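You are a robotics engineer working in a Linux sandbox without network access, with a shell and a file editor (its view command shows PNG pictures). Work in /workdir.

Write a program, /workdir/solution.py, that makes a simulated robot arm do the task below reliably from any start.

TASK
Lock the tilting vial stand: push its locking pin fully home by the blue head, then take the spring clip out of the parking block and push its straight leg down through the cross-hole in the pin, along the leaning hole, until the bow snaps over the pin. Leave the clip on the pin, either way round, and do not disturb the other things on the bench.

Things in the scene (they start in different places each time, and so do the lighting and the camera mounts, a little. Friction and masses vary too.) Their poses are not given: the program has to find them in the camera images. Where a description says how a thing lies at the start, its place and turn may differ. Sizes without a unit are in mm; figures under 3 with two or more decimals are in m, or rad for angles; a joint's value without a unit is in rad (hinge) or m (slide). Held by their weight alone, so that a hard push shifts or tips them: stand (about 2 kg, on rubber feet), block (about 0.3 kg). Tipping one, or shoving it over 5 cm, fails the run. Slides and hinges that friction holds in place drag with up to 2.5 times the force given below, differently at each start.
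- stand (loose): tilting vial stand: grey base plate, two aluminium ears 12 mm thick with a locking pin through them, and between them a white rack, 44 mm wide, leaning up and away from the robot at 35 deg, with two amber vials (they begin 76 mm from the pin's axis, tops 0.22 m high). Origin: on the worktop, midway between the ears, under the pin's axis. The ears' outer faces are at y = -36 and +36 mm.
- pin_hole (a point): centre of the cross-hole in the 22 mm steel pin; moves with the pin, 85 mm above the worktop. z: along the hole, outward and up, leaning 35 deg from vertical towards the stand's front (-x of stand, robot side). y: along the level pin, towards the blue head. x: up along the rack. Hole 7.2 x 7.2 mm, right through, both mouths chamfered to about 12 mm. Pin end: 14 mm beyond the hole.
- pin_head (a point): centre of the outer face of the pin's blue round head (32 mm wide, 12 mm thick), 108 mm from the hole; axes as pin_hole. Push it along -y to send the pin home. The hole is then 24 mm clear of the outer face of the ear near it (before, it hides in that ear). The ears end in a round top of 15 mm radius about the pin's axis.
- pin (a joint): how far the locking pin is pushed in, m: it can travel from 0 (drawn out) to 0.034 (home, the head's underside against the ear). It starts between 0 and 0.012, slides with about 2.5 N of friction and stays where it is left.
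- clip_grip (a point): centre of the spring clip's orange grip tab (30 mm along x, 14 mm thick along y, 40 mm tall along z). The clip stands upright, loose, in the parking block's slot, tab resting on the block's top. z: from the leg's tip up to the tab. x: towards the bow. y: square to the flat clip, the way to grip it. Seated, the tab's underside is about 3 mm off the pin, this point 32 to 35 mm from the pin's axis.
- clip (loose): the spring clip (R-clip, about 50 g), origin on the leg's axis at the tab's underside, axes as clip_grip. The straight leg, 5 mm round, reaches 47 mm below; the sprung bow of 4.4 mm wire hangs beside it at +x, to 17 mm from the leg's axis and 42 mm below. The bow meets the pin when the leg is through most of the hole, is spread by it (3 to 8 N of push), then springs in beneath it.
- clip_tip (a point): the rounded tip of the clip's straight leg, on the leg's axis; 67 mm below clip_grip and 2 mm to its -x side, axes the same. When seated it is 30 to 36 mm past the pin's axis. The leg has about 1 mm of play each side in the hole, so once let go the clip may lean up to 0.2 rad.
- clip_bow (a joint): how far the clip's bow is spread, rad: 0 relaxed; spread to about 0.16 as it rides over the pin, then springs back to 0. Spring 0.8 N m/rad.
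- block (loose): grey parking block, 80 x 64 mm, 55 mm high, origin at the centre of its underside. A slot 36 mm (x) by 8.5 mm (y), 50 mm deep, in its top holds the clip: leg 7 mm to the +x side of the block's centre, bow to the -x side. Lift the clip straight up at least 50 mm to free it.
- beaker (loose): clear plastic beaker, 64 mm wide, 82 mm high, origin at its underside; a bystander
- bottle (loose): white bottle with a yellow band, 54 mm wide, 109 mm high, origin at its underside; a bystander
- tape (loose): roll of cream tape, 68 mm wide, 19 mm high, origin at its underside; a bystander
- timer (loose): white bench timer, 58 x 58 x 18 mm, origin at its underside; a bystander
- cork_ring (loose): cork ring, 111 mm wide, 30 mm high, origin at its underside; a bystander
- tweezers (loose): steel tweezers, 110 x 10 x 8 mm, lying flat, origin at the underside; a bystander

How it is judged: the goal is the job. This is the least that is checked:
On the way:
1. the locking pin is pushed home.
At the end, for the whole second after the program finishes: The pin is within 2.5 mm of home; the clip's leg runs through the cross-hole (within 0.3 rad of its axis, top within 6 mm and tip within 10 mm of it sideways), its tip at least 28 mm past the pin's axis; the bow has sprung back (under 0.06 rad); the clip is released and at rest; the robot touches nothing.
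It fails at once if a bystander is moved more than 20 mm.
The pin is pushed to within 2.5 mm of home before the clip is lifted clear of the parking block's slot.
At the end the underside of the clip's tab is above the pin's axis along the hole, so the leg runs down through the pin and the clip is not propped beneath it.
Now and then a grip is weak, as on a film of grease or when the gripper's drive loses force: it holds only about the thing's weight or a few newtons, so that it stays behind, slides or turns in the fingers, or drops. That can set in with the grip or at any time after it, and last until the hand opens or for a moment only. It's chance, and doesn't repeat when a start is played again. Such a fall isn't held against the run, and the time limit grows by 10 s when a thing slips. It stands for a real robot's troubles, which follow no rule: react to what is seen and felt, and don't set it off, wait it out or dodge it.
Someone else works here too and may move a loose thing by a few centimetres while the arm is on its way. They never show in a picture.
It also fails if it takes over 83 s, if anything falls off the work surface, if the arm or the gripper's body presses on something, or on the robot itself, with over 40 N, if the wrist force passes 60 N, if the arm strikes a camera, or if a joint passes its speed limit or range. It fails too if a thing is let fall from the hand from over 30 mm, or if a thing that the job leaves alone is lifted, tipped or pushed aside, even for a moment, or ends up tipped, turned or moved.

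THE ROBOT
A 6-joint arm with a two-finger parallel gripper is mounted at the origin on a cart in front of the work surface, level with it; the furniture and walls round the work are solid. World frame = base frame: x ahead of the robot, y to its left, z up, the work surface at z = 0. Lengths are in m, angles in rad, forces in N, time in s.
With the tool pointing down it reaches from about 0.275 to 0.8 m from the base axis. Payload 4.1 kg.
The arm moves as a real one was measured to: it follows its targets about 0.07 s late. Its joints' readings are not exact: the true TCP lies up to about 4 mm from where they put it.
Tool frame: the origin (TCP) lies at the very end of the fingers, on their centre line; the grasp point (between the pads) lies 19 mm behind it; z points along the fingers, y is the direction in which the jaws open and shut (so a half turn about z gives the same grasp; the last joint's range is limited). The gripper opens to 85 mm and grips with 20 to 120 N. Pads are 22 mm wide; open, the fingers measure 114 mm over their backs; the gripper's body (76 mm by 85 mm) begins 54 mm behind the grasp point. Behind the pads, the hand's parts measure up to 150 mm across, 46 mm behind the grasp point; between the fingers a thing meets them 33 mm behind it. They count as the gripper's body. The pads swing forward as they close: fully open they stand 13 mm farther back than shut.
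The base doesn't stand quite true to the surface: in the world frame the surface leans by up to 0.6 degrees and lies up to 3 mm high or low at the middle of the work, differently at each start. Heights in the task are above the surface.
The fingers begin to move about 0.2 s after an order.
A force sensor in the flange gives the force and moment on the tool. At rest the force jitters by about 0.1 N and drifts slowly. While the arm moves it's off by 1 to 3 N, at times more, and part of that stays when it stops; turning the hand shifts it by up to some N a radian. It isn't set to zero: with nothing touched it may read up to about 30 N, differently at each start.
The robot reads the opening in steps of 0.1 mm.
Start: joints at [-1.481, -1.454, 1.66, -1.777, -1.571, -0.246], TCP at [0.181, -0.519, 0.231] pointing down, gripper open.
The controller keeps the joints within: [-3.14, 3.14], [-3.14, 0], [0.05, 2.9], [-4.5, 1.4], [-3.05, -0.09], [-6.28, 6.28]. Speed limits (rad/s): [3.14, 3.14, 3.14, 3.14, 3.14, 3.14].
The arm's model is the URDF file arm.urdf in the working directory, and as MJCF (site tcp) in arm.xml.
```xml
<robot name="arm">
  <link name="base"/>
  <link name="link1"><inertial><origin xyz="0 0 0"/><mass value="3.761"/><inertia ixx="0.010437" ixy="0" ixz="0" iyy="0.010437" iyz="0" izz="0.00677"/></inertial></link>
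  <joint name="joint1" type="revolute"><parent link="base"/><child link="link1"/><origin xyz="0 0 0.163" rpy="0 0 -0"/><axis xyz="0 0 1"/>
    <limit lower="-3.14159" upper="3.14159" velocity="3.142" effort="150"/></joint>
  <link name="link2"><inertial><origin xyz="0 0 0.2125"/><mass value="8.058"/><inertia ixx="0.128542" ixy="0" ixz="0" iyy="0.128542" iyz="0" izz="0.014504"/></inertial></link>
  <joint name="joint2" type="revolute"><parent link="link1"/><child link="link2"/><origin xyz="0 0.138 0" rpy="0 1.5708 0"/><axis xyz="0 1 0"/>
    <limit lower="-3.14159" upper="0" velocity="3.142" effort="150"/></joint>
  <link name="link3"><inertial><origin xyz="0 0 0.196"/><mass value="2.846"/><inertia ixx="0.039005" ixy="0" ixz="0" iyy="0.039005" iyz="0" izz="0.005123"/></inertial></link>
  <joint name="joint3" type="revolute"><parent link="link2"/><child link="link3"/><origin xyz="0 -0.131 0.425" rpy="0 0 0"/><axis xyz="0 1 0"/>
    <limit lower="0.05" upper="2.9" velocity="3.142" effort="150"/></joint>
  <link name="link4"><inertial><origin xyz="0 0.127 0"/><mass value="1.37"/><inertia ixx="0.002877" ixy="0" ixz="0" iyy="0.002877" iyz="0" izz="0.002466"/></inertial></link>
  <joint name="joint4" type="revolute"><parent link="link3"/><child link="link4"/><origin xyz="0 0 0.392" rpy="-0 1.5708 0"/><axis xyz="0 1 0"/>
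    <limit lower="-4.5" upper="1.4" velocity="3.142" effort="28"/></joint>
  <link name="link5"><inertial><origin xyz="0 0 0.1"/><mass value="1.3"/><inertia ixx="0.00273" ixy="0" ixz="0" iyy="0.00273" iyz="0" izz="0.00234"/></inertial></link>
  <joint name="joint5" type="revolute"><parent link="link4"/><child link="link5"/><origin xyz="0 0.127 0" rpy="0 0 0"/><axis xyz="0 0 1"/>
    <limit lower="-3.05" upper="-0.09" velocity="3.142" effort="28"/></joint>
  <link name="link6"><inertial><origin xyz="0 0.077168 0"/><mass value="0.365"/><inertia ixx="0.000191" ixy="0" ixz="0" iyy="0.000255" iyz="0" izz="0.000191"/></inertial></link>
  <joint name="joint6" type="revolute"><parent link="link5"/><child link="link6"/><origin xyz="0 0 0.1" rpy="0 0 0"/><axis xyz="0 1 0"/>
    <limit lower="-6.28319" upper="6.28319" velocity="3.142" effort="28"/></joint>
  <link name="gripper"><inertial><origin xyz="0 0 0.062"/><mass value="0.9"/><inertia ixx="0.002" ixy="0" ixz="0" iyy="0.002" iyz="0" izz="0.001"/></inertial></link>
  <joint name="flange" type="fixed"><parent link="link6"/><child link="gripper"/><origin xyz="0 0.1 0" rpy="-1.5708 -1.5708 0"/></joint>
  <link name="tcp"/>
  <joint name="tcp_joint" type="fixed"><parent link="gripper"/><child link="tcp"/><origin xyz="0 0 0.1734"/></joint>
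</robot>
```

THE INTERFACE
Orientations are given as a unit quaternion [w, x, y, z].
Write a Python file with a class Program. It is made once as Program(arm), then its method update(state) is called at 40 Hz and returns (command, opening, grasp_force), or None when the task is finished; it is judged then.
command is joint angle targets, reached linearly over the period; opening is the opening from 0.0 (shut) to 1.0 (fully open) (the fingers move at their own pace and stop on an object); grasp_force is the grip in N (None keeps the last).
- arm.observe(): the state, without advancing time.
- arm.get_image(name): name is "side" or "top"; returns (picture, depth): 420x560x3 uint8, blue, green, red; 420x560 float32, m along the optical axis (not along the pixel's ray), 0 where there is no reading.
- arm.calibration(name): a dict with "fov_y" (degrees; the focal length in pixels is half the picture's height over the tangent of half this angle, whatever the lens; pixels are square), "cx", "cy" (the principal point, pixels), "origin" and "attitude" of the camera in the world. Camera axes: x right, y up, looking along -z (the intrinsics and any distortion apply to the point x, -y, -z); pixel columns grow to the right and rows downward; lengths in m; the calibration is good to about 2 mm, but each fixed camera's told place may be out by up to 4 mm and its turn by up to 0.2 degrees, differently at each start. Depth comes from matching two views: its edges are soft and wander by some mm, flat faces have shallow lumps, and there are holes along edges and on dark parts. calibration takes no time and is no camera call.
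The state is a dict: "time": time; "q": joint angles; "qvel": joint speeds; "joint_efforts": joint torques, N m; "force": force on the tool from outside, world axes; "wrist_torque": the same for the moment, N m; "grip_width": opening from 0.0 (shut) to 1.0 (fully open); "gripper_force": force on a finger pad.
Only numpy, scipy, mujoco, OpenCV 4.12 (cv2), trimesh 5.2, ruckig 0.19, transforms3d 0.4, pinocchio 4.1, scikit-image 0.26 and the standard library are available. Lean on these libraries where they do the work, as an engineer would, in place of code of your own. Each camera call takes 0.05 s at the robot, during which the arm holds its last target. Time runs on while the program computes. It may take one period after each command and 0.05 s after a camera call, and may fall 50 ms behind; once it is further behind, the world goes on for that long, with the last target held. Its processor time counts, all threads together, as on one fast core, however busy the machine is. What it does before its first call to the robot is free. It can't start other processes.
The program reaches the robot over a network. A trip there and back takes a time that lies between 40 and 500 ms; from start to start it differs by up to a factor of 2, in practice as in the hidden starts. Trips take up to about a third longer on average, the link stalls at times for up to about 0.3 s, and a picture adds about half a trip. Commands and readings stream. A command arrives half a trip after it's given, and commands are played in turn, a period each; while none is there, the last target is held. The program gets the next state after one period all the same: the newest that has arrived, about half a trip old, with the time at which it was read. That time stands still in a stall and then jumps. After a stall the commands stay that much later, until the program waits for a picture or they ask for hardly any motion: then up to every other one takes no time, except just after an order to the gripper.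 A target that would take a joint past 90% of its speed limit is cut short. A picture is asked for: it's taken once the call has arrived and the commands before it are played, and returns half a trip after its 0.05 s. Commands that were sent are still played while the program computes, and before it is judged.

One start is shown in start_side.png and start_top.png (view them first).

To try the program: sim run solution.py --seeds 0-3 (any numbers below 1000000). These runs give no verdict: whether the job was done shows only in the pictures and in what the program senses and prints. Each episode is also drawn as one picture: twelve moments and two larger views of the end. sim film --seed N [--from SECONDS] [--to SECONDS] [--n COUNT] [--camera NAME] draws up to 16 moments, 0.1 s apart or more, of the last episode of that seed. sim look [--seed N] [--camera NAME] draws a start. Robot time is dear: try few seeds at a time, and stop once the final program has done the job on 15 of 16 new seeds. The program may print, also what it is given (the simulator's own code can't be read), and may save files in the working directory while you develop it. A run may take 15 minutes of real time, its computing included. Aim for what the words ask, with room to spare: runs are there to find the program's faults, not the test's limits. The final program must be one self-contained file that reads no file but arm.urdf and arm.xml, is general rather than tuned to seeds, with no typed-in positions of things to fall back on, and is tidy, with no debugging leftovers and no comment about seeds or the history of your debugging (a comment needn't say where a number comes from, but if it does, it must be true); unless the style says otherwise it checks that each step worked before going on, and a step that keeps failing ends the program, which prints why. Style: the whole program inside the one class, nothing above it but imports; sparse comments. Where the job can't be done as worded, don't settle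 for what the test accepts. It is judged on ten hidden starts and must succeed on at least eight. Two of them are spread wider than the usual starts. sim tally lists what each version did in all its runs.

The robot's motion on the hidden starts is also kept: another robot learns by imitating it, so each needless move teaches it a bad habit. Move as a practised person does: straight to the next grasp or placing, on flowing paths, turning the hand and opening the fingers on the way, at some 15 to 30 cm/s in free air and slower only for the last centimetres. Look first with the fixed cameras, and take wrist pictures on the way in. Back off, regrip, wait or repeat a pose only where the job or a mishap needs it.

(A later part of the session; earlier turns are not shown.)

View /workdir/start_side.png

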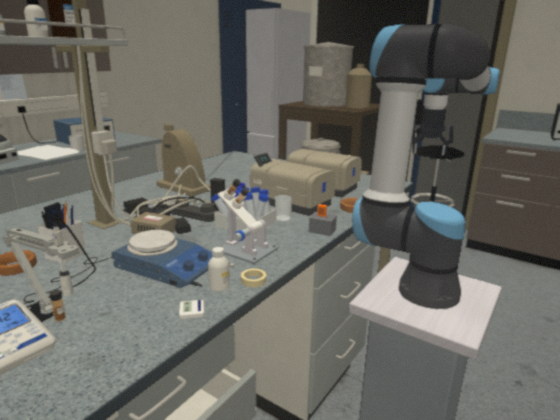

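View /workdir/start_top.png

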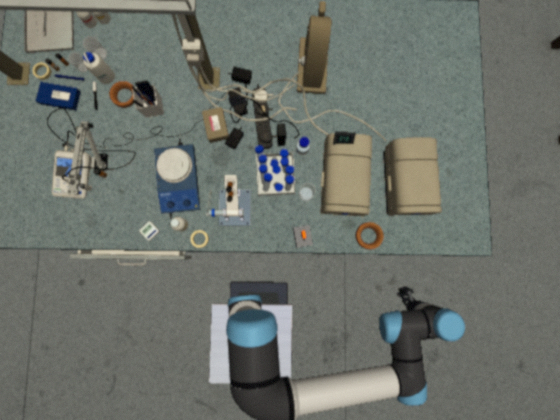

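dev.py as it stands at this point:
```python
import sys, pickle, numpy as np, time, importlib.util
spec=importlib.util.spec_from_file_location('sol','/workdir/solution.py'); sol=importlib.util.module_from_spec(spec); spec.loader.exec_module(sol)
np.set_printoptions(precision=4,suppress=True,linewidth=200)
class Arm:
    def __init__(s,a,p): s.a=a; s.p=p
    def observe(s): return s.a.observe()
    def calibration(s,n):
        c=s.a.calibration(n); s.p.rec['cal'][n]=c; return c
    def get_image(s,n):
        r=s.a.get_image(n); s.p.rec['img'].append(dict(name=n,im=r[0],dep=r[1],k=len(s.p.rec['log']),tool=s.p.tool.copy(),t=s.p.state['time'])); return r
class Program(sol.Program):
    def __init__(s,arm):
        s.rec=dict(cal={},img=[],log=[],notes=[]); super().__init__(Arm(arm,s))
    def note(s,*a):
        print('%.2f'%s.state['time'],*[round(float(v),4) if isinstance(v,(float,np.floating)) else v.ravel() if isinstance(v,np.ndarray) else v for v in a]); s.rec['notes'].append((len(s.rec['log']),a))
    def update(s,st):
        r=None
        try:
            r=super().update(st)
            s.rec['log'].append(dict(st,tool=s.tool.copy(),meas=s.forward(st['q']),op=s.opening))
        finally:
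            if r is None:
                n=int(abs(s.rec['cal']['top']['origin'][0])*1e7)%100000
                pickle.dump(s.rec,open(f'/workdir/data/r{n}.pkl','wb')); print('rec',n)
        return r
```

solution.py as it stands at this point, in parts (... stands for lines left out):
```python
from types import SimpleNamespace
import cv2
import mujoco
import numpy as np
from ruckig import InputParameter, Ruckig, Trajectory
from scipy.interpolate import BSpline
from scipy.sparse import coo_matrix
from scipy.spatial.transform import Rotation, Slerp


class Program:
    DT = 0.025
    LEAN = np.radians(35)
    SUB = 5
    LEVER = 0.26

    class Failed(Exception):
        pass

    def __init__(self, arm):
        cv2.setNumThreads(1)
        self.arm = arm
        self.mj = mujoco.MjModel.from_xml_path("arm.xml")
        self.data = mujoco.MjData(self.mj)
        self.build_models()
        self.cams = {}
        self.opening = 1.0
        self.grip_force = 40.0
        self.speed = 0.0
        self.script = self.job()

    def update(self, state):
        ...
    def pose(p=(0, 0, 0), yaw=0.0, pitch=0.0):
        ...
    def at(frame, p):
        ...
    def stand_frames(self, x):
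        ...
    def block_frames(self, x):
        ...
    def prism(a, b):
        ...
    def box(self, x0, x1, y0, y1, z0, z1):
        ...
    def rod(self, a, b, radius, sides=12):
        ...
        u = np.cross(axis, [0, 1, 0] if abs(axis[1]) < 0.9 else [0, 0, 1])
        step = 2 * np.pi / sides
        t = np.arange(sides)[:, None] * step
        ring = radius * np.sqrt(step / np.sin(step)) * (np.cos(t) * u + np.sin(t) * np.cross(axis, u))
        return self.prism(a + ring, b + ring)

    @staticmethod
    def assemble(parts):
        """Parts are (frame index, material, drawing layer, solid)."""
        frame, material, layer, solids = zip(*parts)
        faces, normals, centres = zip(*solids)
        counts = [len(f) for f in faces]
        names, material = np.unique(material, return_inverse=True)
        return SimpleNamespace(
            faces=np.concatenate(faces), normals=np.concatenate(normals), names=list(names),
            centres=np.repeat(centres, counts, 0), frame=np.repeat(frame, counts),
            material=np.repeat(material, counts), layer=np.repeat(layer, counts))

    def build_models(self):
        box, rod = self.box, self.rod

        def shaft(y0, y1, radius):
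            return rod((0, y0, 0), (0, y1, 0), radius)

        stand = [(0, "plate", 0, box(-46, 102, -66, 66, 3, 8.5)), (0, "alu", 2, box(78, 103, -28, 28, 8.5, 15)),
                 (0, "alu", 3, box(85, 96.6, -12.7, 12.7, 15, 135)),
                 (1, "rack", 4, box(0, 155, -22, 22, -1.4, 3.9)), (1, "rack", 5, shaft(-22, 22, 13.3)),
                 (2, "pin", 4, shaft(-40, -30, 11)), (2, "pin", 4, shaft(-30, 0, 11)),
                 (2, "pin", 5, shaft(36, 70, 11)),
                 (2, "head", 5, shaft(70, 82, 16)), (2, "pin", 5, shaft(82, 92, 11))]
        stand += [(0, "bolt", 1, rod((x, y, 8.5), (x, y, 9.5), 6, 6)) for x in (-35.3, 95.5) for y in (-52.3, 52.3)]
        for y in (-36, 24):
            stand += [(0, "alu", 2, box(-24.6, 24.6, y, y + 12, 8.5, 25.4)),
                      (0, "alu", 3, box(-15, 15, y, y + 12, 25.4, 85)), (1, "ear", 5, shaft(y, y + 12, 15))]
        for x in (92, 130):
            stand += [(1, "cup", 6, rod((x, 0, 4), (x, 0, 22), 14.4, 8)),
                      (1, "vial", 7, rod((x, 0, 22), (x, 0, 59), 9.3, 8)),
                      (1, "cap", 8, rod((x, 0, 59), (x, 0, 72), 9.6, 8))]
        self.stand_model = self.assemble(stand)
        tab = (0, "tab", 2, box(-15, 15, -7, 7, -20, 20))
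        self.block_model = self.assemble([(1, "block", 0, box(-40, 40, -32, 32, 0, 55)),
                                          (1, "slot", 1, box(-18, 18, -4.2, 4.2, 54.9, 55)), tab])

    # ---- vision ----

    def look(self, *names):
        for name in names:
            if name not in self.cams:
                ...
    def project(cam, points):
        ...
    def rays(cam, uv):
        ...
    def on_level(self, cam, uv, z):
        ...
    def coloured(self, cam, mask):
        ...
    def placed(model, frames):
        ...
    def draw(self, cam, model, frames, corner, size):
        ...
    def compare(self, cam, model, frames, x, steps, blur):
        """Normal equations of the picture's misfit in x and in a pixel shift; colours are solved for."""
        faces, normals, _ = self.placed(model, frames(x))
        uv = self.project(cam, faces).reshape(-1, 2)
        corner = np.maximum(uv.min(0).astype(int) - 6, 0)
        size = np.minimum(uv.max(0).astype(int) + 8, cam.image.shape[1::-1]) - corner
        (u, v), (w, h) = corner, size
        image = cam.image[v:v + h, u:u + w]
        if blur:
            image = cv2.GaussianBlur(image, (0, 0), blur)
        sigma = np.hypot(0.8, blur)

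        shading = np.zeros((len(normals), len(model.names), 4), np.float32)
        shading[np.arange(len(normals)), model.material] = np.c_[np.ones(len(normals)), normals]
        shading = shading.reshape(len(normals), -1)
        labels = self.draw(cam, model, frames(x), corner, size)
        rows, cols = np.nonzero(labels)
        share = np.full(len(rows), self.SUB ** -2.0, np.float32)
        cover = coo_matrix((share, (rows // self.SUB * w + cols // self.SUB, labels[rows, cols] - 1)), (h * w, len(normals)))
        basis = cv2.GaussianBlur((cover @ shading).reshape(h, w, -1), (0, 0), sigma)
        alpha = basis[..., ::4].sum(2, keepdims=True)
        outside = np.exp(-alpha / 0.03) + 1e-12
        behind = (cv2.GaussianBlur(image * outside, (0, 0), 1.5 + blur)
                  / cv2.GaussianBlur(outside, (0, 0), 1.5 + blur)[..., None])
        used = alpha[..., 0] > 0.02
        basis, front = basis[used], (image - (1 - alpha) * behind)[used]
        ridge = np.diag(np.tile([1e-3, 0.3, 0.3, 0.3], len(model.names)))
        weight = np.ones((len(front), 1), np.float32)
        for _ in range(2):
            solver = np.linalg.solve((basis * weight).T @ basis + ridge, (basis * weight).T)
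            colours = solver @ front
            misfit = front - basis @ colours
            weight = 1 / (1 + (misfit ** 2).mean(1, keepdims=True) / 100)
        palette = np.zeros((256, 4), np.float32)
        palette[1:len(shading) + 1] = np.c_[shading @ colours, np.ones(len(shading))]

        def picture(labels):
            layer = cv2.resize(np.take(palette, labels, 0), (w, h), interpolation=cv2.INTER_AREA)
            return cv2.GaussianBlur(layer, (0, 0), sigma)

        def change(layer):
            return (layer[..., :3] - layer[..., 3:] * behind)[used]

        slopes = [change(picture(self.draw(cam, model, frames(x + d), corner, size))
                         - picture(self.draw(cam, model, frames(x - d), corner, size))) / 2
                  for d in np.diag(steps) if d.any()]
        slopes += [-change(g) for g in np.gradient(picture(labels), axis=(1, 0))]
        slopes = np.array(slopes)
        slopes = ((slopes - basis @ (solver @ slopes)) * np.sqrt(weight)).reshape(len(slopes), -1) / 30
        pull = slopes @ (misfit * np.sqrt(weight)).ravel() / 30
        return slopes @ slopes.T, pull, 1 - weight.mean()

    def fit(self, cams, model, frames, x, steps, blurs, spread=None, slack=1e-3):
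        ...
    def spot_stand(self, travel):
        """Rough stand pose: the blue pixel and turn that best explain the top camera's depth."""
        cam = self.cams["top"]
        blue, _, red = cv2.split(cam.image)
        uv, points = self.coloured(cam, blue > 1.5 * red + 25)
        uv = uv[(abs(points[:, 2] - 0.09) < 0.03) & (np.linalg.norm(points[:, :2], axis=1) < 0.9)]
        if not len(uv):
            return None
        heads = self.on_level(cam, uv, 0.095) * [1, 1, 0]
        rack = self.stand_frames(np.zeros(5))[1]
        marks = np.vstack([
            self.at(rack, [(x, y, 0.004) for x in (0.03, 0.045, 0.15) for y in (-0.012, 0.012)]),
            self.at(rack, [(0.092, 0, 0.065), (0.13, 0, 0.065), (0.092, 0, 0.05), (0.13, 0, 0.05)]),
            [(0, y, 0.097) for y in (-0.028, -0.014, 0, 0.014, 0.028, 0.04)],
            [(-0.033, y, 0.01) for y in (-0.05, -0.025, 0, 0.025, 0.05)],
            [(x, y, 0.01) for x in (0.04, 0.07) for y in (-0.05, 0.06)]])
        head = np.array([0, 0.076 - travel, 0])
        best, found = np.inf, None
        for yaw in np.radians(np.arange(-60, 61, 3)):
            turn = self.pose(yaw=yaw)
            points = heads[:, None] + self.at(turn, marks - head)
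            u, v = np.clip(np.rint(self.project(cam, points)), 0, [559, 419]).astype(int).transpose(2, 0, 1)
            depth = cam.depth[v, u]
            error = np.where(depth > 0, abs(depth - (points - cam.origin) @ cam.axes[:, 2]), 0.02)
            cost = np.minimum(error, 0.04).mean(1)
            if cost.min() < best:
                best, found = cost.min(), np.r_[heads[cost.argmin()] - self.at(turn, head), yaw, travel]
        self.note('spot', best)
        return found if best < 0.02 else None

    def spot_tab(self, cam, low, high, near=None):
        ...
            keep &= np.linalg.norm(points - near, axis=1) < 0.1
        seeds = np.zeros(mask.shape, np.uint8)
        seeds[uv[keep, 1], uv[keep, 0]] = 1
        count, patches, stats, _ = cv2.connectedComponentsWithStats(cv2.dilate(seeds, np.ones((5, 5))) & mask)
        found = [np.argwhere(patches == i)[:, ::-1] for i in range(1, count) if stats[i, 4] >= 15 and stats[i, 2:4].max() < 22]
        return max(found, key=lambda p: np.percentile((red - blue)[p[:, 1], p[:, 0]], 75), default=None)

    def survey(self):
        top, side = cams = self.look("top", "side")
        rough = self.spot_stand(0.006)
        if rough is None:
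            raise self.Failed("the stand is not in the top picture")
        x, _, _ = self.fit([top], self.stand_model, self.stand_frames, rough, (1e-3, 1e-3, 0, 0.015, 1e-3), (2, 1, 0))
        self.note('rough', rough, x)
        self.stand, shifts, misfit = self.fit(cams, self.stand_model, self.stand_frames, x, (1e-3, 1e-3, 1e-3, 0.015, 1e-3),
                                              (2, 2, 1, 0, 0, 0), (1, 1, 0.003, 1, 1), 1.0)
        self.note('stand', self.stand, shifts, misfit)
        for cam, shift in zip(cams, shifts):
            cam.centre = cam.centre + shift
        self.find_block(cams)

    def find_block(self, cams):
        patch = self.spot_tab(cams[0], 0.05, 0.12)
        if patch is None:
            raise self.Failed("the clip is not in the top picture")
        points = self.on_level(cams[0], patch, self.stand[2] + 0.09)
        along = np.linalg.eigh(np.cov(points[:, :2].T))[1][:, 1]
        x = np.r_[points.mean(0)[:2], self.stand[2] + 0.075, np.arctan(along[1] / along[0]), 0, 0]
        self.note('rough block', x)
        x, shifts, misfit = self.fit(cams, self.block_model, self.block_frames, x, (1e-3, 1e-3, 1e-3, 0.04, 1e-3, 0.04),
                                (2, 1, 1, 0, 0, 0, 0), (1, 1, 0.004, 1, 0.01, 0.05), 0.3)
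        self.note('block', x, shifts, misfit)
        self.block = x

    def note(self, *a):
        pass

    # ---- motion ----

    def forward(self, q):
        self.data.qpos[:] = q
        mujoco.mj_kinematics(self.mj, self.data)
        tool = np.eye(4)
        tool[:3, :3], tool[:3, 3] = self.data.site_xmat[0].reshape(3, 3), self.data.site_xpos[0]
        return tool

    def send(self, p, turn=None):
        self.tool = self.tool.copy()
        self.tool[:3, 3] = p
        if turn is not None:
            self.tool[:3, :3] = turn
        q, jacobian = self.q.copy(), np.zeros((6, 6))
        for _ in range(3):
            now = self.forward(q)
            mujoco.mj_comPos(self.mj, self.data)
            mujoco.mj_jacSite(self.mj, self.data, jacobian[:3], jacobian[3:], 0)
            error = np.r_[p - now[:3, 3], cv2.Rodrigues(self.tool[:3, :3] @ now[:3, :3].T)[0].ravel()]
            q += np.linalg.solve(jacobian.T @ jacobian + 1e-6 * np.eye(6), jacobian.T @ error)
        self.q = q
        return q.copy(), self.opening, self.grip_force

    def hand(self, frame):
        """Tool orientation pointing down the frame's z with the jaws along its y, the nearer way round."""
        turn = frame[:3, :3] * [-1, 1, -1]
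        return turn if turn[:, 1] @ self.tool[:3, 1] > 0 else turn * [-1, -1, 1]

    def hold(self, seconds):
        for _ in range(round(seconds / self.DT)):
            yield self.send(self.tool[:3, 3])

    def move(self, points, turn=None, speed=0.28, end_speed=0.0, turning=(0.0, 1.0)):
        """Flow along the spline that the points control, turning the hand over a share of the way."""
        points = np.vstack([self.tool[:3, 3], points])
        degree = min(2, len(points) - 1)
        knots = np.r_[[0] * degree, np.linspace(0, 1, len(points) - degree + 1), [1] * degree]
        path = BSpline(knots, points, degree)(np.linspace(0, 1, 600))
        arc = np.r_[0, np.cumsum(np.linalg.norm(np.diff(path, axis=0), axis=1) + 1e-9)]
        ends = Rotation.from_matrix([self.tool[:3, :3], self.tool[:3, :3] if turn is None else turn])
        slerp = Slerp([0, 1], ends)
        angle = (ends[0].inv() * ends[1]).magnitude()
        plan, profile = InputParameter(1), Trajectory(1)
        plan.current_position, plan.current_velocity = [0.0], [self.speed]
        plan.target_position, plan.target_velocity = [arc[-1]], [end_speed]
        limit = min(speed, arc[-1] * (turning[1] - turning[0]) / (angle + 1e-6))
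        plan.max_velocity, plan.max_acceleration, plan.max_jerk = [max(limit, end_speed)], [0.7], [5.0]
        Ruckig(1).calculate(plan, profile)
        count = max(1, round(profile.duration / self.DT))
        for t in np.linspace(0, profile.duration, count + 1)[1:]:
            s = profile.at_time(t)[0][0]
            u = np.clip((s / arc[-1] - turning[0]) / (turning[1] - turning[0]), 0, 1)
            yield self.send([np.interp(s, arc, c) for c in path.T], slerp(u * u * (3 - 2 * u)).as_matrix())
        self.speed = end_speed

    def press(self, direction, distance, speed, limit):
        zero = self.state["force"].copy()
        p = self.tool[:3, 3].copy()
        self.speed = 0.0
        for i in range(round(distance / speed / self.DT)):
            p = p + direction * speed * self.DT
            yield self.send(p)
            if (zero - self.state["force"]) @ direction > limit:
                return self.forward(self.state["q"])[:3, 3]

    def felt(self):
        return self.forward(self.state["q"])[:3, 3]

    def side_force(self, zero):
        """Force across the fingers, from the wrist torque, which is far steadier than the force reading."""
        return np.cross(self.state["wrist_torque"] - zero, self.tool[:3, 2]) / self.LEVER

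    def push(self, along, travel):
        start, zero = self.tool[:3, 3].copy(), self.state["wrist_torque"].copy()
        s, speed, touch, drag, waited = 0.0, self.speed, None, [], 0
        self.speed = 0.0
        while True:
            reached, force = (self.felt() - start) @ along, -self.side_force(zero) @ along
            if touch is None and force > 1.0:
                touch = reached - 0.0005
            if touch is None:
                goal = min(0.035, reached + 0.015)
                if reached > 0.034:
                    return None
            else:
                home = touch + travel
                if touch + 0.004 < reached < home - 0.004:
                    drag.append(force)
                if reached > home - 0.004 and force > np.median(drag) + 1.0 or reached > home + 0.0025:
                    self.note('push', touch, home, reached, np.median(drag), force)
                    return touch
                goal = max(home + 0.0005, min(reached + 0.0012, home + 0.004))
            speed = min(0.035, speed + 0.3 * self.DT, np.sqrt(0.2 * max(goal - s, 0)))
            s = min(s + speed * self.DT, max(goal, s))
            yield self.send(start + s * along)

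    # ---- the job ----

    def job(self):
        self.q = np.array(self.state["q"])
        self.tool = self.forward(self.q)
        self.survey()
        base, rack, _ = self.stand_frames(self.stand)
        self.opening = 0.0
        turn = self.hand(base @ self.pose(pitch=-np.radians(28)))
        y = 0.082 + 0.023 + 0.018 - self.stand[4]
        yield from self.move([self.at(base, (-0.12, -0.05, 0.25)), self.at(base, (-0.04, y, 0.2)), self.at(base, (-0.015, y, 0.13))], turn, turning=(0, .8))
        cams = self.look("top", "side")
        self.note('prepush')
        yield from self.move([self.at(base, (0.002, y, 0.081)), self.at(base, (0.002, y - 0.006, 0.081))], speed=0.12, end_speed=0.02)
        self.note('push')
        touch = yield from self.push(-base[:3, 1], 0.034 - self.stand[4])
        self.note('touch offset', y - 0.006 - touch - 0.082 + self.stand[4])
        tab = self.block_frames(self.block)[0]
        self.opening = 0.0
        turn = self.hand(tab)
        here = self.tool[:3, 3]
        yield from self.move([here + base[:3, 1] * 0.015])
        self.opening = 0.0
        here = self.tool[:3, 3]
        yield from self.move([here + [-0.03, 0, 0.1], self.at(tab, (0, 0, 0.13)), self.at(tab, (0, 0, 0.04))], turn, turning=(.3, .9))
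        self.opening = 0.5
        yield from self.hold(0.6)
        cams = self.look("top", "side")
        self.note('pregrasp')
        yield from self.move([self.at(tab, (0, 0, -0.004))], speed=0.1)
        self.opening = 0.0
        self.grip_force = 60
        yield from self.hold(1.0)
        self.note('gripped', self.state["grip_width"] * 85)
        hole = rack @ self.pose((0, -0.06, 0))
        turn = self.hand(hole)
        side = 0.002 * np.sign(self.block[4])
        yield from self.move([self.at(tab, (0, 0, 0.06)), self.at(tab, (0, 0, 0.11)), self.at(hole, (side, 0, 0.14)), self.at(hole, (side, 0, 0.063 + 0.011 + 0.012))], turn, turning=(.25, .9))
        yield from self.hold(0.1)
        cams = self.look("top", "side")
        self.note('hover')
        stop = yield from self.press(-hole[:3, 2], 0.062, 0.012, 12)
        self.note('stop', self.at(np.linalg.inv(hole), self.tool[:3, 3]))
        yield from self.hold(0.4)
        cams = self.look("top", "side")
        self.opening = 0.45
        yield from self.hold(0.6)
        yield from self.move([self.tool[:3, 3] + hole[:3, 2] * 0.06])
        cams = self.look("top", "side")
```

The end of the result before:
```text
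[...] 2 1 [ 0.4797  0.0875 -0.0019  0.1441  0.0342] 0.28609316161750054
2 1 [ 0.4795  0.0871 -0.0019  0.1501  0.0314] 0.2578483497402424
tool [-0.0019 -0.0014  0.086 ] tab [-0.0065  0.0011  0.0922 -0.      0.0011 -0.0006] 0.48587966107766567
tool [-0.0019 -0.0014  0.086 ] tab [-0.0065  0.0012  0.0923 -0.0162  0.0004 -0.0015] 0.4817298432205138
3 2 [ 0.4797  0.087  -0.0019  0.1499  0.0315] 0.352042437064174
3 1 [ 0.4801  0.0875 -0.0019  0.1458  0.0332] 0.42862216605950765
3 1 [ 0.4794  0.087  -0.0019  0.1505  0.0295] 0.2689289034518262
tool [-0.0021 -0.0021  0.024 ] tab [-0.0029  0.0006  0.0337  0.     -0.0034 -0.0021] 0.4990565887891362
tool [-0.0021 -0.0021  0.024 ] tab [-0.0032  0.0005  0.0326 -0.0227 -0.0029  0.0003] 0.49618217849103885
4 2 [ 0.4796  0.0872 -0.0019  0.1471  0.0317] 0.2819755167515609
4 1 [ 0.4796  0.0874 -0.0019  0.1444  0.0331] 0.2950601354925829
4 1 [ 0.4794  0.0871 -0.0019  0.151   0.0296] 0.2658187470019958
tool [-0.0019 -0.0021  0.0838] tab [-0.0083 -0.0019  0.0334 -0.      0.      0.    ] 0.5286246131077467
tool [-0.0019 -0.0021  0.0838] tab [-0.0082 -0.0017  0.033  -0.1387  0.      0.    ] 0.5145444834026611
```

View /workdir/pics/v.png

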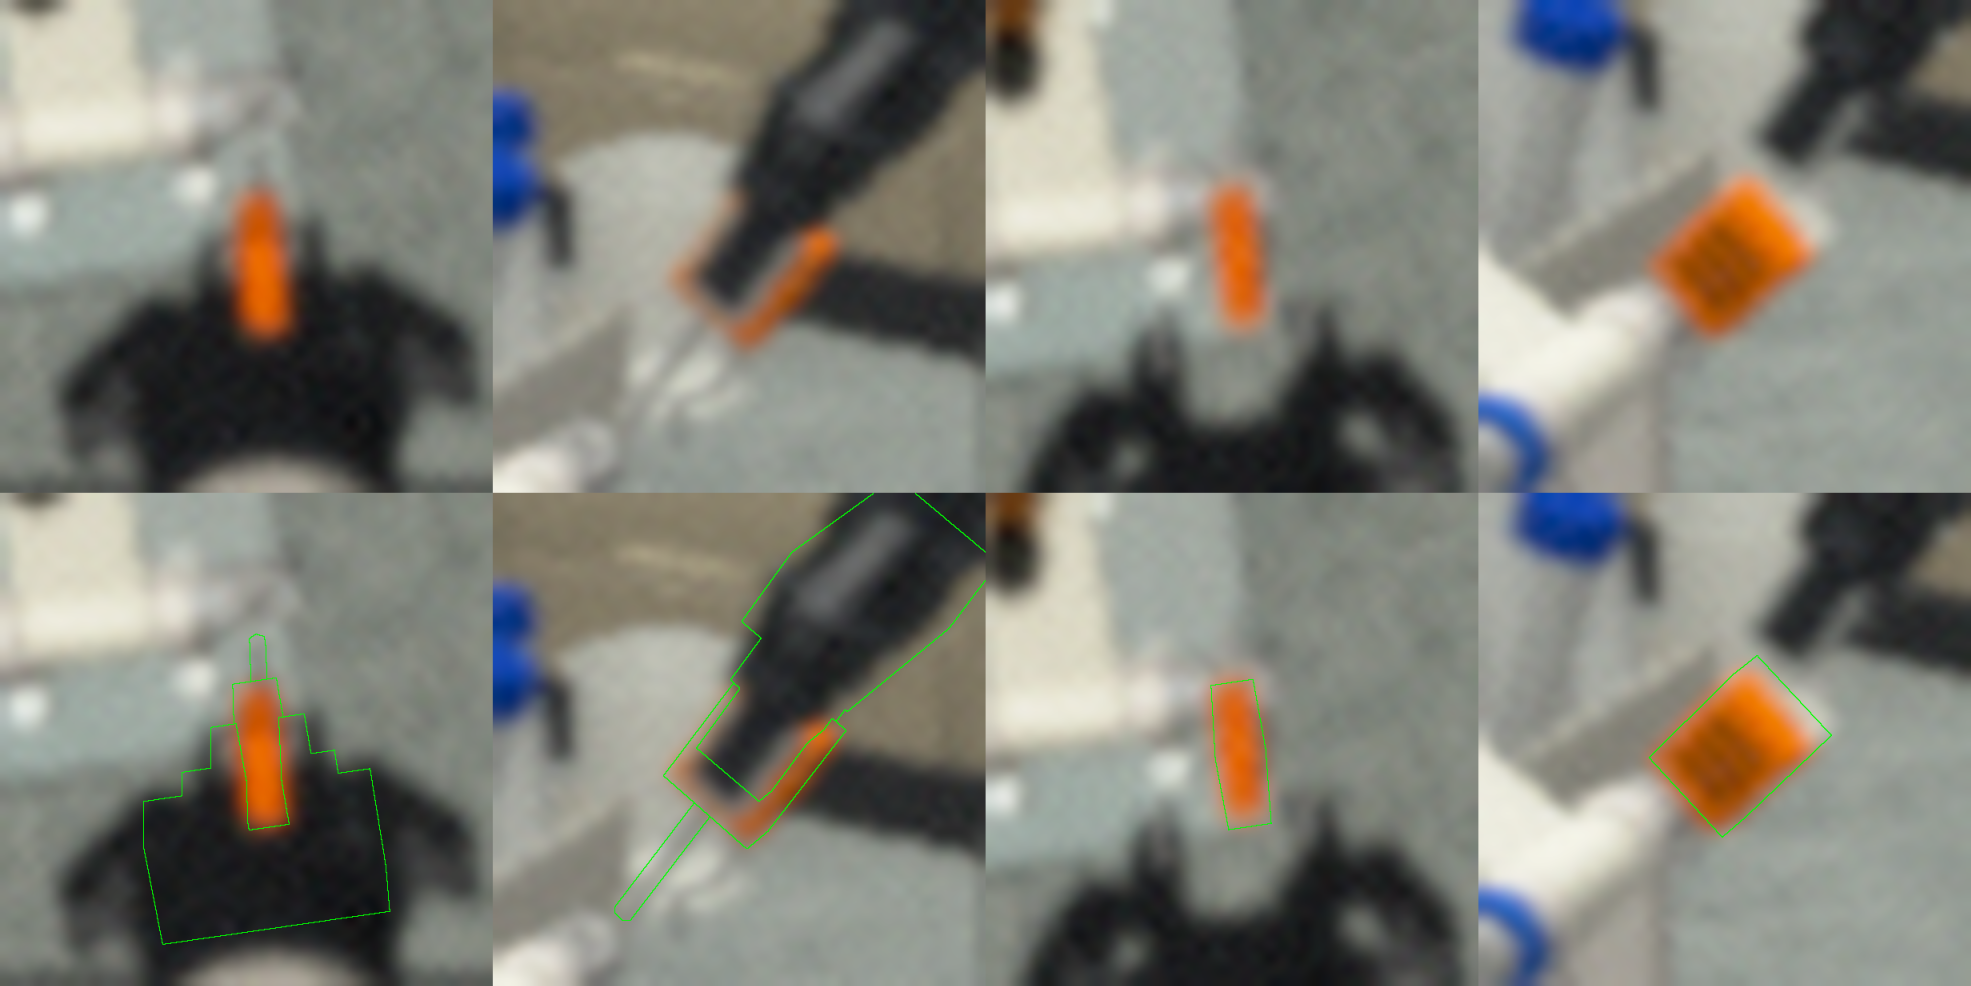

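```bash
cd /workdir; python - <<'E'
s=open('solution.py').read()
a=s.index("    def survey(self):"); b=s.index("    def note(self")
s=s[:a]+'''    def survey(self):
        """Find both things, and line the two cameras up with each other on the stand."""
        cams = self.look("top", "side")
        self.stand = None
        self.find_stand()
        x, shifts, _ = self.fit(cams, self.stand_model, self.stand_frames, self.stand, (1e-3, 1e-3, 1e-3, 0.015, 0),
                                (2, 2, 1, 0, 0, 0), (1, 1, 0.003, 1, 1), slack=1.0)
        for cam, shift in zip(cams, shifts):
            cam.centre = cam.centre + shift
        self.stand = x
        self.note('stand', x, shifts)
        if not self.find_parked_clip():
            raise self.Failed("the clip is not in the parking block")

    def find_stand(self):
        """Update the stand's pose and the pin's travel from the last top picture."""
        top, known = self.cams["top"], self.stand
        rough = self.spot_stand(0.006 if known is None else known[4])
        starts = [] if known is None else [known.copy()]
        if rough is not None and (known is None or np.linalg.norm((rough - known)[:2]) > 0.012):
            starts.append(rough if known is None else np.r_[rough[:2], known[2], rough[3:]])
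        fits = []
        for x in starts:
            x = self.fit([top], self.stand_model, self.stand_frames, x, (1e-3, 1e-3, 0, 0.015, 0), (2, 1))[0]
            travels = np.arange(0, 0.035, 0.002)
            heads = self.at(self.stand_frames(x)[1], [(0, 0.076 - t, 0.005) for t in travels])
            u, v = np.rint(self.project(top, heads)).astype(int).T
            x[4] = travels[np.argmax(top.image[v, u, 0] - top.image[v, u, 2])]
            fits.append(self.fit([top], self.stand_model, self.stand_frames, x, (1e-3, 1e-3, 0, 0.015, 1e-3), (1, 0, 0, 0)))
        x, _, misfit = min(fits, key=lambda f: f[2], default=(None, None, 1.0))
        self.note('find stand', len(fits), x, misfit)
        if misfit > 0.6:
            raise self.Failed("the stand cannot be made out in the top picture")
        self.stand = x

    def find_parked_clip(self):
        cams = [self.cams["top"], self.cams["side"]]
        patch = self.spot_tab(cams[0], 0.06, 0.12)
        if patch is None:
            return False
        points = self.on_level(cams[0], patch, self.stand[2] + 0.09)
        along = np.linalg.eigh(np.cov(points[:, :2].T))[1][:, 1]
        x = np.r_[points.mean(0)[:2], self.stand[2] + 0.075, np.arctan2(along[1], along[0]), 0, 0]
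        x, shifts, misfit = self.fit(cams, self.block_model, self.block_frames, x, (1e-3, 1e-3, 1e-3, 0.04, 1e-3, 0.04),
                                     (2, 1, 1, 0, 0, 0, 0), (1, 1, 0.004, 1, 0.01, 0.05), slack=0.3)
        if x[4] < 0:  # the bow hangs on the side of the block's centre
            x[3:5] = x[3] + np.pi, -x[4]
        self.note('block', x, shifts, misfit)
        self.block = x
        return misfit < 0.5

    def follow_block(self):
        """Check the block from the side while the hand hides it from above. False if it is lost."""
        side, x = self.cams["side"], self.block.copy()
        patch = self.spot_tab(side, 0.05, 0.11, x[:3])
        if patch is None:
            return False
        if np.linalg.norm(patch.mean(0) - self.project(side, x[:3])) < 1.0:
            return True
        x[:2] = self.on_level(side, patch.mean(0), x[2])[:2]
        x, _, misfit = self.fit([side], self.block_model, self.block_frames, x, (1e-3, 1e-3, 0, 0.04, 0, 0), (2, 2, 1, 1, 0, 0, 0))
        self.note('follow block', x, misfit)
        self.block = x
        return misfit < 0.45

    def find_held_clip(self, names=("top", "side")):
        """The tab's pose as the cameras see it, allowing for a slide or turn between the pads."""
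        cams = [self.cams[name] for name in names]
        tool = self.pose(-self.offset) @ self.forward(self.q)
        half = self.pose((0, self.state["grip_width"] * 0.0425, 0))

        def frames(x):
            hand = tool @ self.pose(x[:3])
            tab = hand @ self.pose(self.grasp[:3, 3] + (x[3], 0, x[4])) @ self.pose(pitch=x[5])
            tab[:3, :3] = tab[:3, :3] @ self.grasp[:3, :3]
            return [tab, hand, hand @ half, hand @ self.pose(yaw=np.pi) @ half]

        if any(self.spot_tab(cam, 0.06, 0.3, tool[:3, 3]) is None for cam in cams[:1]):
            return None
        x, _, misfit = self.fit(cams, self.held_model, frames, np.zeros(6), (1e-3,) * 5 + (0.04,), (3, 2, 2, 1, 1, 0, 0, 0, 0),
                                (0.005, 0.005, 0.005, 0.01, 0.01, 0.3))
        self.note('held', x, misfit)
        if abs(x[5]) < 0.07:
            x[5] = 0
            x, _, misfit = self.fit(cams, self.held_model, frames, x, (1e-3,) * 5 + (0,), (0, 0, 0), (0.005,) * 6)
            self.note('held', x, misfit)
        return frames(x)[0]

    def find_pinned_clip(self):
        """The tab's pose with the clip left on the pin, or None if it is not there."""
        cams, hole = [self.cams["top"], self.cams["side"]], self.hole()
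        patch = self.spot_tab(cams[0], 0.07, 0.2, hole[:3, 3])
        if patch is None:
            return None
        heights = np.arange(0.03, 0.08, 0.002)
        spots = self.project(cams[0], self.at(hole, np.outer(heights, (0, 0, 1))))
        height = heights[np.linalg.norm(spots - patch.mean(0), axis=1).argmin()]

        def frames(x):
            return [hole @ self.pose(x[:3], 0, x[3])]

        x, _, misfit = self.fit(cams, self.tab_model, frames, (0, 0, height, 0), (1e-3, 1e-3, 1e-3, 0.04), (2, 2, 1, 0, 0, 0))
        self.note('pinned', x, misfit)
        return frames(x)[0] if abs(x[1]) < 0.012 and abs(x[0]) < 0.3 * x[2] + 0.004 else None

    def hole(self):
        return self.stand_frames(self.stand)[2] @ self.pose((0, -0.026, 0))

'''+s[b:]

a=s.index("    def hand(self, frame)")
s=s[:a]+'''    def hand(self, frame):
        """Tool orientation pointing down the frame's z with the jaws along its y, the nearer way round."""
        turn = frame[:3, :3] * [-1, 1, -1]
        return turn if turn[:, 1] @ self.tool[:3, 1] > 0 else turn * [-1, -1, 1]

    def felt(self):
        return self.forward(self.state["q"])[:3, 3]

    def side_force(self, zero, lever):
        """Force across the fingers, from the wrist torque, which is far steadier than the force reading."""
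        return np.cross(self.state["wrist_torque"] - zero, self.tool[:3, 2]) / lever

    def holding(self):
        return self.state["grip_width"] > 0.1

    def wait(self, done, seconds):
        for _ in range(round(seconds / self.DT)):
            if done():
                return True
            yield self.send(self.tool[:3, 3])
        return done()

    def move(self, points, turn=None, speed=0.28, end_speed=0.0, turning=(0.0, 1.0), opening=None, abort=None):
        """Flow along the spline that the points control, given as the cameras see them.

        The hand turns over the share `turning` of the way; `opening` is (share of the way, new opening).
        Brakes and returns False on a bump or when `abort` says so."""
        points = np.vstack([self.tool[:3, 3], np.array(points) + self.offset])
        degree = min(2, len(points) - 1)
        knots = np.r_[[0] * degree, np.linspace(0, 1, len(points) - degree + 1), [1] * degree]
        path = BSpline(knots, points, degree)(np.linspace(0, 1, 600))
        arc = np.r_[0, np.cumsum(np.linalg.norm(np.diff(path, axis=0), axis=1) + 1e-9)]
        ends = Rotation.from_matrix([self.tool[:3, :3], self.tool[:3, :3] if turn is None else turn])
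        slerp, share = Slerp([0, 1], ends), turning[1] - turning[0]
        speed = min(speed, arc[-1] * share / ((ends[0].inv() * ends[1]).magnitude() + 1e-6))
        plan, profile = InputParameter(1), Trajectory(1)
        plan.current_position, plan.target_position, plan.target_velocity = [0.0], [arc[-1]], [end_speed]
        plan.max_velocity, plan.max_acceleration, plan.max_jerk = [max(speed, end_speed)], [0.7], [5.0]
        Ruckig(1).calculate(plan, profile)

        def command(s):
            u = np.clip((s / arc[-1] - turning[0]) / share, 0, 1)
            return self.send([np.interp(s, arc, c) for c in path.T], slerp(u * u * (3 - 2 * u)).as_matrix())

        zero = self.state["force"]
        for t in np.linspace(0, profile.duration, max(1, round(profile.duration / self.DT)) + 1)[1:]:
            (s,), (rate,), _ = profile.at_time(t)
            if opening and s >= opening[0] * arc[-1]:
                self.opening = opening[1]
            yield command(s)
            if np.linalg.norm(self.state["force"] - zero) > 25 or abort and abort():
                for rate in np.arange(rate, 0, -2.0 * self.DT):
                    s += rate * self.DT
                    yield command(s)
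                return False
        return True

    def here(self):
        return self.tool[:3, 3] - self.offset

    def glide(self, s, rate, goal, limit):
        """One period's progress towards a goal, with gentle starts and stops."""
        rate = min(limit, rate + 0.3 * self.DT, np.sqrt(0.2 * max(goal - s, 0)))
        return min(s + rate * self.DT, max(goal, s)), rate

    # ---- the job ----

    def push_stroke(self, along, travel, rate):
        """Push until the pin is felt to stop. Returns where the finger first touched it, or None.

        The stand slides at little more than the pin's drag, so the stroke is also ended by distance."""
        start, zero = self.tool[:3, 3].copy(), self.state["wrist_torque"]
        s, touch, drag = 0.0, None, []
        for _ in range(240):
            reached, force = (self.felt() - start) @ along, -self.side_force(zero, 0.26) @ along
            if touch is None:
                goal = min(0.032, reached + 0.012)
                if force > 1.2:
                    touch = reached - 0.0005
                elif reached > 0.031:
                    return None
            else:
                home = touch + travel
                goal = np.clip(reached + 0.0012, home + 0.0005, home + 0.003)
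                if reached < home - 0.003:
                    goal = min(goal, reached + 0.012)
                    drag.append(force)
                elif force > np.median(drag or [6.5]) + 0.8:
                    self.note('push', touch, home, reached, np.median(drag), force)
                    return start + touch * along
                if reached > home + 0.002 or force > 20:
                    return None
            s, rate = self.glide(s, rate, goal, 0.035)
            yield self.send(start + s * along)
        return None

    def push_pin(self):
        def beside(clearance, x, z):
            return self.at(self.stand_frames(self.stand)[0], (x, 0.082 + self.STANDOFF + clearance - self.stand[4], z))

        def slant():
            return self.hand(self.pose(yaw=self.stand[3], pitch=-np.radians(28)))

        front = self.at(self.stand_frames(self.stand)[0], (-0.1, -0.04, 0.21))
        yield from self.move([front, beside(0.02, -0.05, 0.19), beside(0.02, -0.02, 0.135)], slant(),
                             turning=(0, 0.8), opening=(0.1, 0.0))
        for attempt in range(4):
            self.look("top")
            self.find_stand()
            if self.stand[4] > self.HOME:
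                return
            if attempt == 3:
                break
            path = [beside(0.021, -0.012, 0.12), beside(0.021, 0.002, 0.081), beside(0.014, 0.002, 0.081)]
            if np.linalg.norm((path[0] - self.here())[:2]) > 0.02:
                path.insert(0, beside(0.021, -0.02, 0.14))
            along = -self.hole()[:3, 1]
            if (yield from self.move(path, slant(), speed=0.15, end_speed=0.03, turning=(0, 0.7))):
                touch = yield from self.push_stroke(along, 0.034 - self.stand[4], 0.03)
                if touch is not None:
                    self.offset = self.offset + along * ((touch - self.offset - beside(0, 0, 0.081)) @ along)
                    self.note('offset along', -self.offset @ along)
                    self.stand[4] = 0.034
                    return
            yield from self.move([self.here() - 0.012 * along, self.here() - 0.012 * along + (-0.02, 0, 0.055)], speed=0.15)
        raise self.Failed("the pin will not go home")

    def grip(self, tab, path):
        """Come down on the tab along a path and close on it."""
        if not (yield from self.move(path, self.hand(tab), speed=0.12, turning=(0, 0.6))):
            return False
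        self.opening = 0.0
        yield from self.wait(lambda: self.state["gripper_force"] > 0.5 * self.GRIP or not self.holding(), 1.2)
        self.grasp = np.linalg.inv(self.pose(-self.offset) @ self.tool) @ tab
        self.note('grip', self.state["grip_width"] * 85, self.state["gripper_force"])
        return 0.12 < self.state["grip_width"] < 0.21

    def let_go(self):
        self.opening = self.OPEN
        yield from self.wait(lambda: self.state["grip_width"] > min(self.OPEN - 0.1, 0.3), 1.5)

    def take_parked_clip(self, via):
        tab = self.block_frames(self.block)[0]
        yield from self.move(via + [self.at(tab, (0, 0, 0.11)), self.at(tab, (0, 0, 0.045))], self.hand(tab),
                             turning=(0.25, 0.9), opening=(0.25, self.OPEN))
        self.look("side")
        if not self.follow_block():
            return False
        tab = self.block_frames(self.block)[0]
        return (yield from self.grip(tab, [self.at(tab, (0, 0, z)) for z in (0.042, 0.025, -0.003)]))

    def aim(self, height):
        """Tool pose that holds the clip's leg on the hole's axis, the tab at a height along it."""
        hole = self.hole()
        poses = [hole @ self.pose(yaw=yaw) @ self.pose((0.002, 0, height)) @ np.linalg.inv(self.grasp) for yaw in (0, np.pi)]
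        return max(poses, key=lambda p: p[:3, 1] @ self.tool[:3, 1])

    def carry(self):
        hover = self.aim(self.HOVER)
        path = [self.here() + (0, 0, 0.06), self.here() + (0, 0, 0.11), self.aim(self.HOVER + 0.045)[:3, 3], hover[:3, 3]]
        return (yield from self.move(path, hover[:3, :3], turning=(0.25, 0.9), abort=lambda: not self.holding()))

    def insert_stroke(self, height, rate):
        """Slide the clip down the hole from a height to its seat, giving way sideways. False if it is blocked."""
        down = -self.hole()[:3, 2]
        start, torque, force = self.tool[:3, 3].copy(), self.state["wrist_torque"], self.state["force"]
        s, aside, resistance, stroke = 0.0, np.zeros(3), 0.0, height - self.SEAT
        for _ in range(320):
            moved = self.felt() - start
            reached = moved @ down
            resistance += 0.5 * ((force - self.state["force"]) @ down - resistance)
            if reached > stroke - 0.0007 or resistance > 10 and reached > stroke - 0.003:
                self.note('seated', height - reached, resistance, aside @ self.hole()[:3, :3])
                return True
            if resistance > 18 or not self.holding():
                break
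            push = self.side_force(torque, 0.31)
            if np.linalg.norm(push) > 1.0:
                target = moved + push * 5e-5
                aside += 0.25 * (target - (target @ down) * down - aside)
            inside = 0.04 < height - s and height - reached < 0.069 and resistance < 8
            limit = 0.03 if inside else 0.014
            s, rate = self.glide(s, rate, min(stroke, reached + 0.3 * limit + 0.001), limit)
            yield self.send(start + aside + s * down)
        self.note('blocked', height - reached, resistance, aside @ self.hole()[:3, :3])
        return False

    def fit_clip(self):
        self.look("top", "side")
        self.find_stand()
        tab = self.find_held_clip()
        if tab is None:
            return False
        self.grasp = np.linalg.inv(self.pose(-self.offset) @ self.tool) @ tab
        self.note('tab in hole frame', self.at(np.linalg.inv(self.hole()), tab[:3, 3]))
        entry = self.aim(0.081)
        yield from self.move([self.aim(0.087)[:3, 3], entry[:3, 3]], entry[:3, :3], speed=0.08, end_speed=0.014, turning=(0, 0.8))
        return (yield from self.insert_stroke(0.081, 0.014))

    def job(self):
        self.q = np.array(self.state["q"])
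        self.tool = self.forward(self.q)
        self.survey()
        yield from self.push_pin()
        base = self.stand_frames(self.stand)[0]
        back = self.here() + 0.012 * base[:3, 1]
        via = [back + (0, 0, 0.008), back + self.at(base, (-0.04, 0, 0.09)) - base[:3, 3], self.at(base, (-0.05, -0.07, 0.18))]
        if not (yield from self.take_parked_clip(via)):
            raise self.Failed("no grip")
        if not (yield from self.carry()):
            self.look("top", "side")
            raise self.Failed("lost")
        if not (yield from self.fit_clip()):
            raise self.Failed("blocked")
        self.look("top", "side")
        self.note('tab seated', self.at(np.linalg.inv(self.hole()), self.find_held_clip()[:3, 3]))
        yield from self.let_go()
        yield from self.move([self.here() + self.hole()[:3, 2] * 0.06])
        self.look("top", "side")
        self.find_stand()
        self.find_pinned_clip()
'''
s=s.replace("    LEVER = 0.26\n","""    STANDOFF = 0.025
    HOME = 0.0327
    HOVER = 0.093
    SEAT = 0.0325
    OPEN = 0.5
    GRIP = 70.0
""").replace("        self.grip_force = 40.0\n        self.speed = 0.0\n","        self.offset = np.zeros(3)\n").replace("self.grip_force","self.GRIP")
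s=s.replace("def assemble(parts):","def assemble(parts, tint=np.eye(3)):").replace("names=list(names),","names=list(names), tint=np.float32(tint),")
s=s.replace("image = cam.image[v:v + h, u:u + w]\n","image = cam.image[v:v + h, u:u + w] @ model.tint\n")
s=s.replace('''54.9, 55)), tab])
''','''54.9, 55)), tab])
        # Near the hand the tab is told by its hue, with little weight on brightness.
        tint = np.array([[0.05, 0.05, 0.05], [0, -0.5, 0.5], [-0.35, 0.35, 0]]).T
        self.tab_model = self.assemble([tab], tint)
        fingers = [(f, "hand", 2, solid) for f in (2, 3) for solid in (box(-11, 11, 0, 8, -38, 0), box(-13, 13, 5, 17, -50, -28))]
        self.held_model = self.assemble([tab, (1, "hand", 0, box(-18, 18, -35, 35, -70, -50))] + fingers, tint)
''')
s=s.replace("        self.note('spot', best)\n","").replace("return found if best < 0.02","return found if best < 0.022")
open('solution.py','w').write(s)
E
sim run dev.py --seeds 1-3
```

```text
seed 1: ran (19.42 s, 0.47 s of it while the program computed)
  peaks (forces smoothed over 0.04 s; joint_speed as a share of its limit): {'wrist_N': 7.97, 'joint_speed': 0.37}
  printed:
    0.00 find stand 1 [0.564  0.1091 0.     0.2181 0.0009] 0.1643
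    0.00 stand [ 0.5679  0.1043 -0.0017  0.2224  0.0009] [-1.3173  0.958   0.8837 -0.541 ]
    0.00 block [ 0.4558 -0.2175  0.0729  2.8702  0.0061  0.0368] [-0.2228  0.2013 -0.1008 -0.1597] 0.1844
    4.17 find stand 1 [ 0.5678  0.1045 -0.0017  0.219   0.001 ] 0.1628
    7.01 push 0.0143 0.0473 0.0483 4.3161 5.4962
    7.01 offset along -0.0003
    10.82 grip 12.7918 69.4098
    12.67 find stand 1 [ 0.568   0.1046 -0.0017  0.2195  0.0352] 0.2338
    12.67 held [-0.0005 -0.0007 -0.0002 -0.0028 -0.0024 -0.034 ] 0.0586
    12.67 held [-0.0006 -0.0006 -0.0001 -0.0029 -0.0025  0.    ] 0.0582
    12.67 tab in hole frame [-0.0057  0.0018  0.0958]
    16.12 seated 0.033 1.0202 [-0.0008  0.      0.    ]
    16.12 held [ 0.0002 -0.0004 -0.0014  0.0008  0.0021 -0.0603] 0.0635
    16.12 held [ 0.0002 -0.0003 -0.0015  0.0009  0.0023  0.    ] 0.0655
    16.12 tab seated [-0.0017  0.0004  0.0318]
    17.63 find stand 1 [ 0.5681  0.1045 -0.0017  0.2197  0.0346] 0.2655
    17.63 pinned [-0.0076  0.0011  0.0326 -0.0786] 0.1365
    rec 35118
seed 2: ran (19.32 s, 0.66 s of it while the program computed)
  peaks (forces smoothed over 0.04 s; joint_speed as a share of its limit): {'wrist_N': 8.02, 'joint_speed': 0.48}; upsets: ['stand was moved 19 mm at 3.9 s']
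  printed:
    0.00 find stand 1 [ 0.4794  0.0558  0.     -0.2109  0.0068] 0.2152
    0.00 stand [ 0.4812  0.0579 -0.0029 -0.2119  0.0068] [0.4506 0.341  0.3137 0.1825]
    0.00 block [ 0.4743 -0.1665  0.0695  2.8589  0.0036  0.0413] [ 0.235   0.2235 -0.1797  0.0829] 0.1885
    4.06 find stand 2 [ 0.4979  0.0488 -0.0029 -0.2113  0.0069] 0.2245
    7.22 push 0.0189 0.0459 0.0473 5.5695 6.6601
    7.22 offset along -0.0049
    10.72 grip 12.7918 70.8388
    12.29 find stand 1 [ 0.4978  0.0483 -0.0029 -0.2104  0.0349] 0.2886
    12.29 held [ 0.0001 -0.0006  0.0058 -0.0026 -0.0065 -0.0209] 0.0743
    12.29 held [ 0.0002 -0.0005  0.0064 -0.0027 -0.0068  0.    ] 0.074
    12.29 tab in hole frame [-0.0046  0.002   0.0935]
    15.86 seated 0.0332 0.6441 [-0.0004  0.     -0.    ]
    15.86 held [ 0.0006 -0.0006  0.0058  0.0008 -0.0065  0.0144] 0.0758
    15.86 held [ 0.0005 -0.0005  0.0067  0.0006 -0.0071  0.    ] 0.0755
    15.86 tab seated [-0.0013  0.0005  0.0329]
    17.48 find stand 1 [ 0.4976  0.0484 -0.0029 -0.2108  0.0341] 0.3072
    17.48 pinned [-0.006  -0.0015  0.0295 -0.1336] 0.1814
    rec 37409
seed 3: ran (16.57 s, 0.53 s of it while the program computed)
  peaks (forces smoothed over 0.04 s; joint_speed as a share of its limit): {'wrist_N': 17.43, 'joint_speed': 0.49}; upsets: ['stand was moved 25 mm at 2.9 s']
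  printed:
    0.00 find stand 1 [0.5271 0.1059 0.     0.0415 0.0038] 0.2332
    0.00 stand [ 0.5276  0.107  -0.0018  0.0328  0.0038] [ 0.1097  0.0781 -0.2717 -1.2524]
    0.00 block [ 0.4556 -0.1951  0.07    2.9971  0.0054  0.0202] [-0.0961  0.0885  0.099  -0.1061] 0.2275
    4.18 find stand 2 [ 0.5147  0.128  -0.0018  0.0387  0.0027] 0.2283
    6.88 push 0.0132 0.0445 0.0443 4.7649 7.0153
    6.88 offset along 0.0008
    9.29 follow block [ 0.4554 -0.1962  0.07    3.0136  0.0054  0.0202] 0.2557
    10.72 grip 12.6734 69.4907
    12.59 find stand 1 [ 0.5147  0.1279 -0.0018  0.0384  0.0337] 0.297
    12.59 held [-0.0013  0.0001 -0.0009 -0.0005 -0.0027 -0.0995] 0.061
    12.59 tab in hole frame [-0.0038 -0.0003  0.0966]
    15.18 blocked 0.0569 18.0624 [ 0.0064 -0.0004 -0.    ]
    Stopped: blocked
    rec 74890
seed 1 drawn, picture: /workdir/pics/film_13_1.png
seed 2 drawn, picture: /workdir/pics/film_13_2.png
seed 3 drawn, picture: /workdir/pics/film_13_3.png
3 run
```

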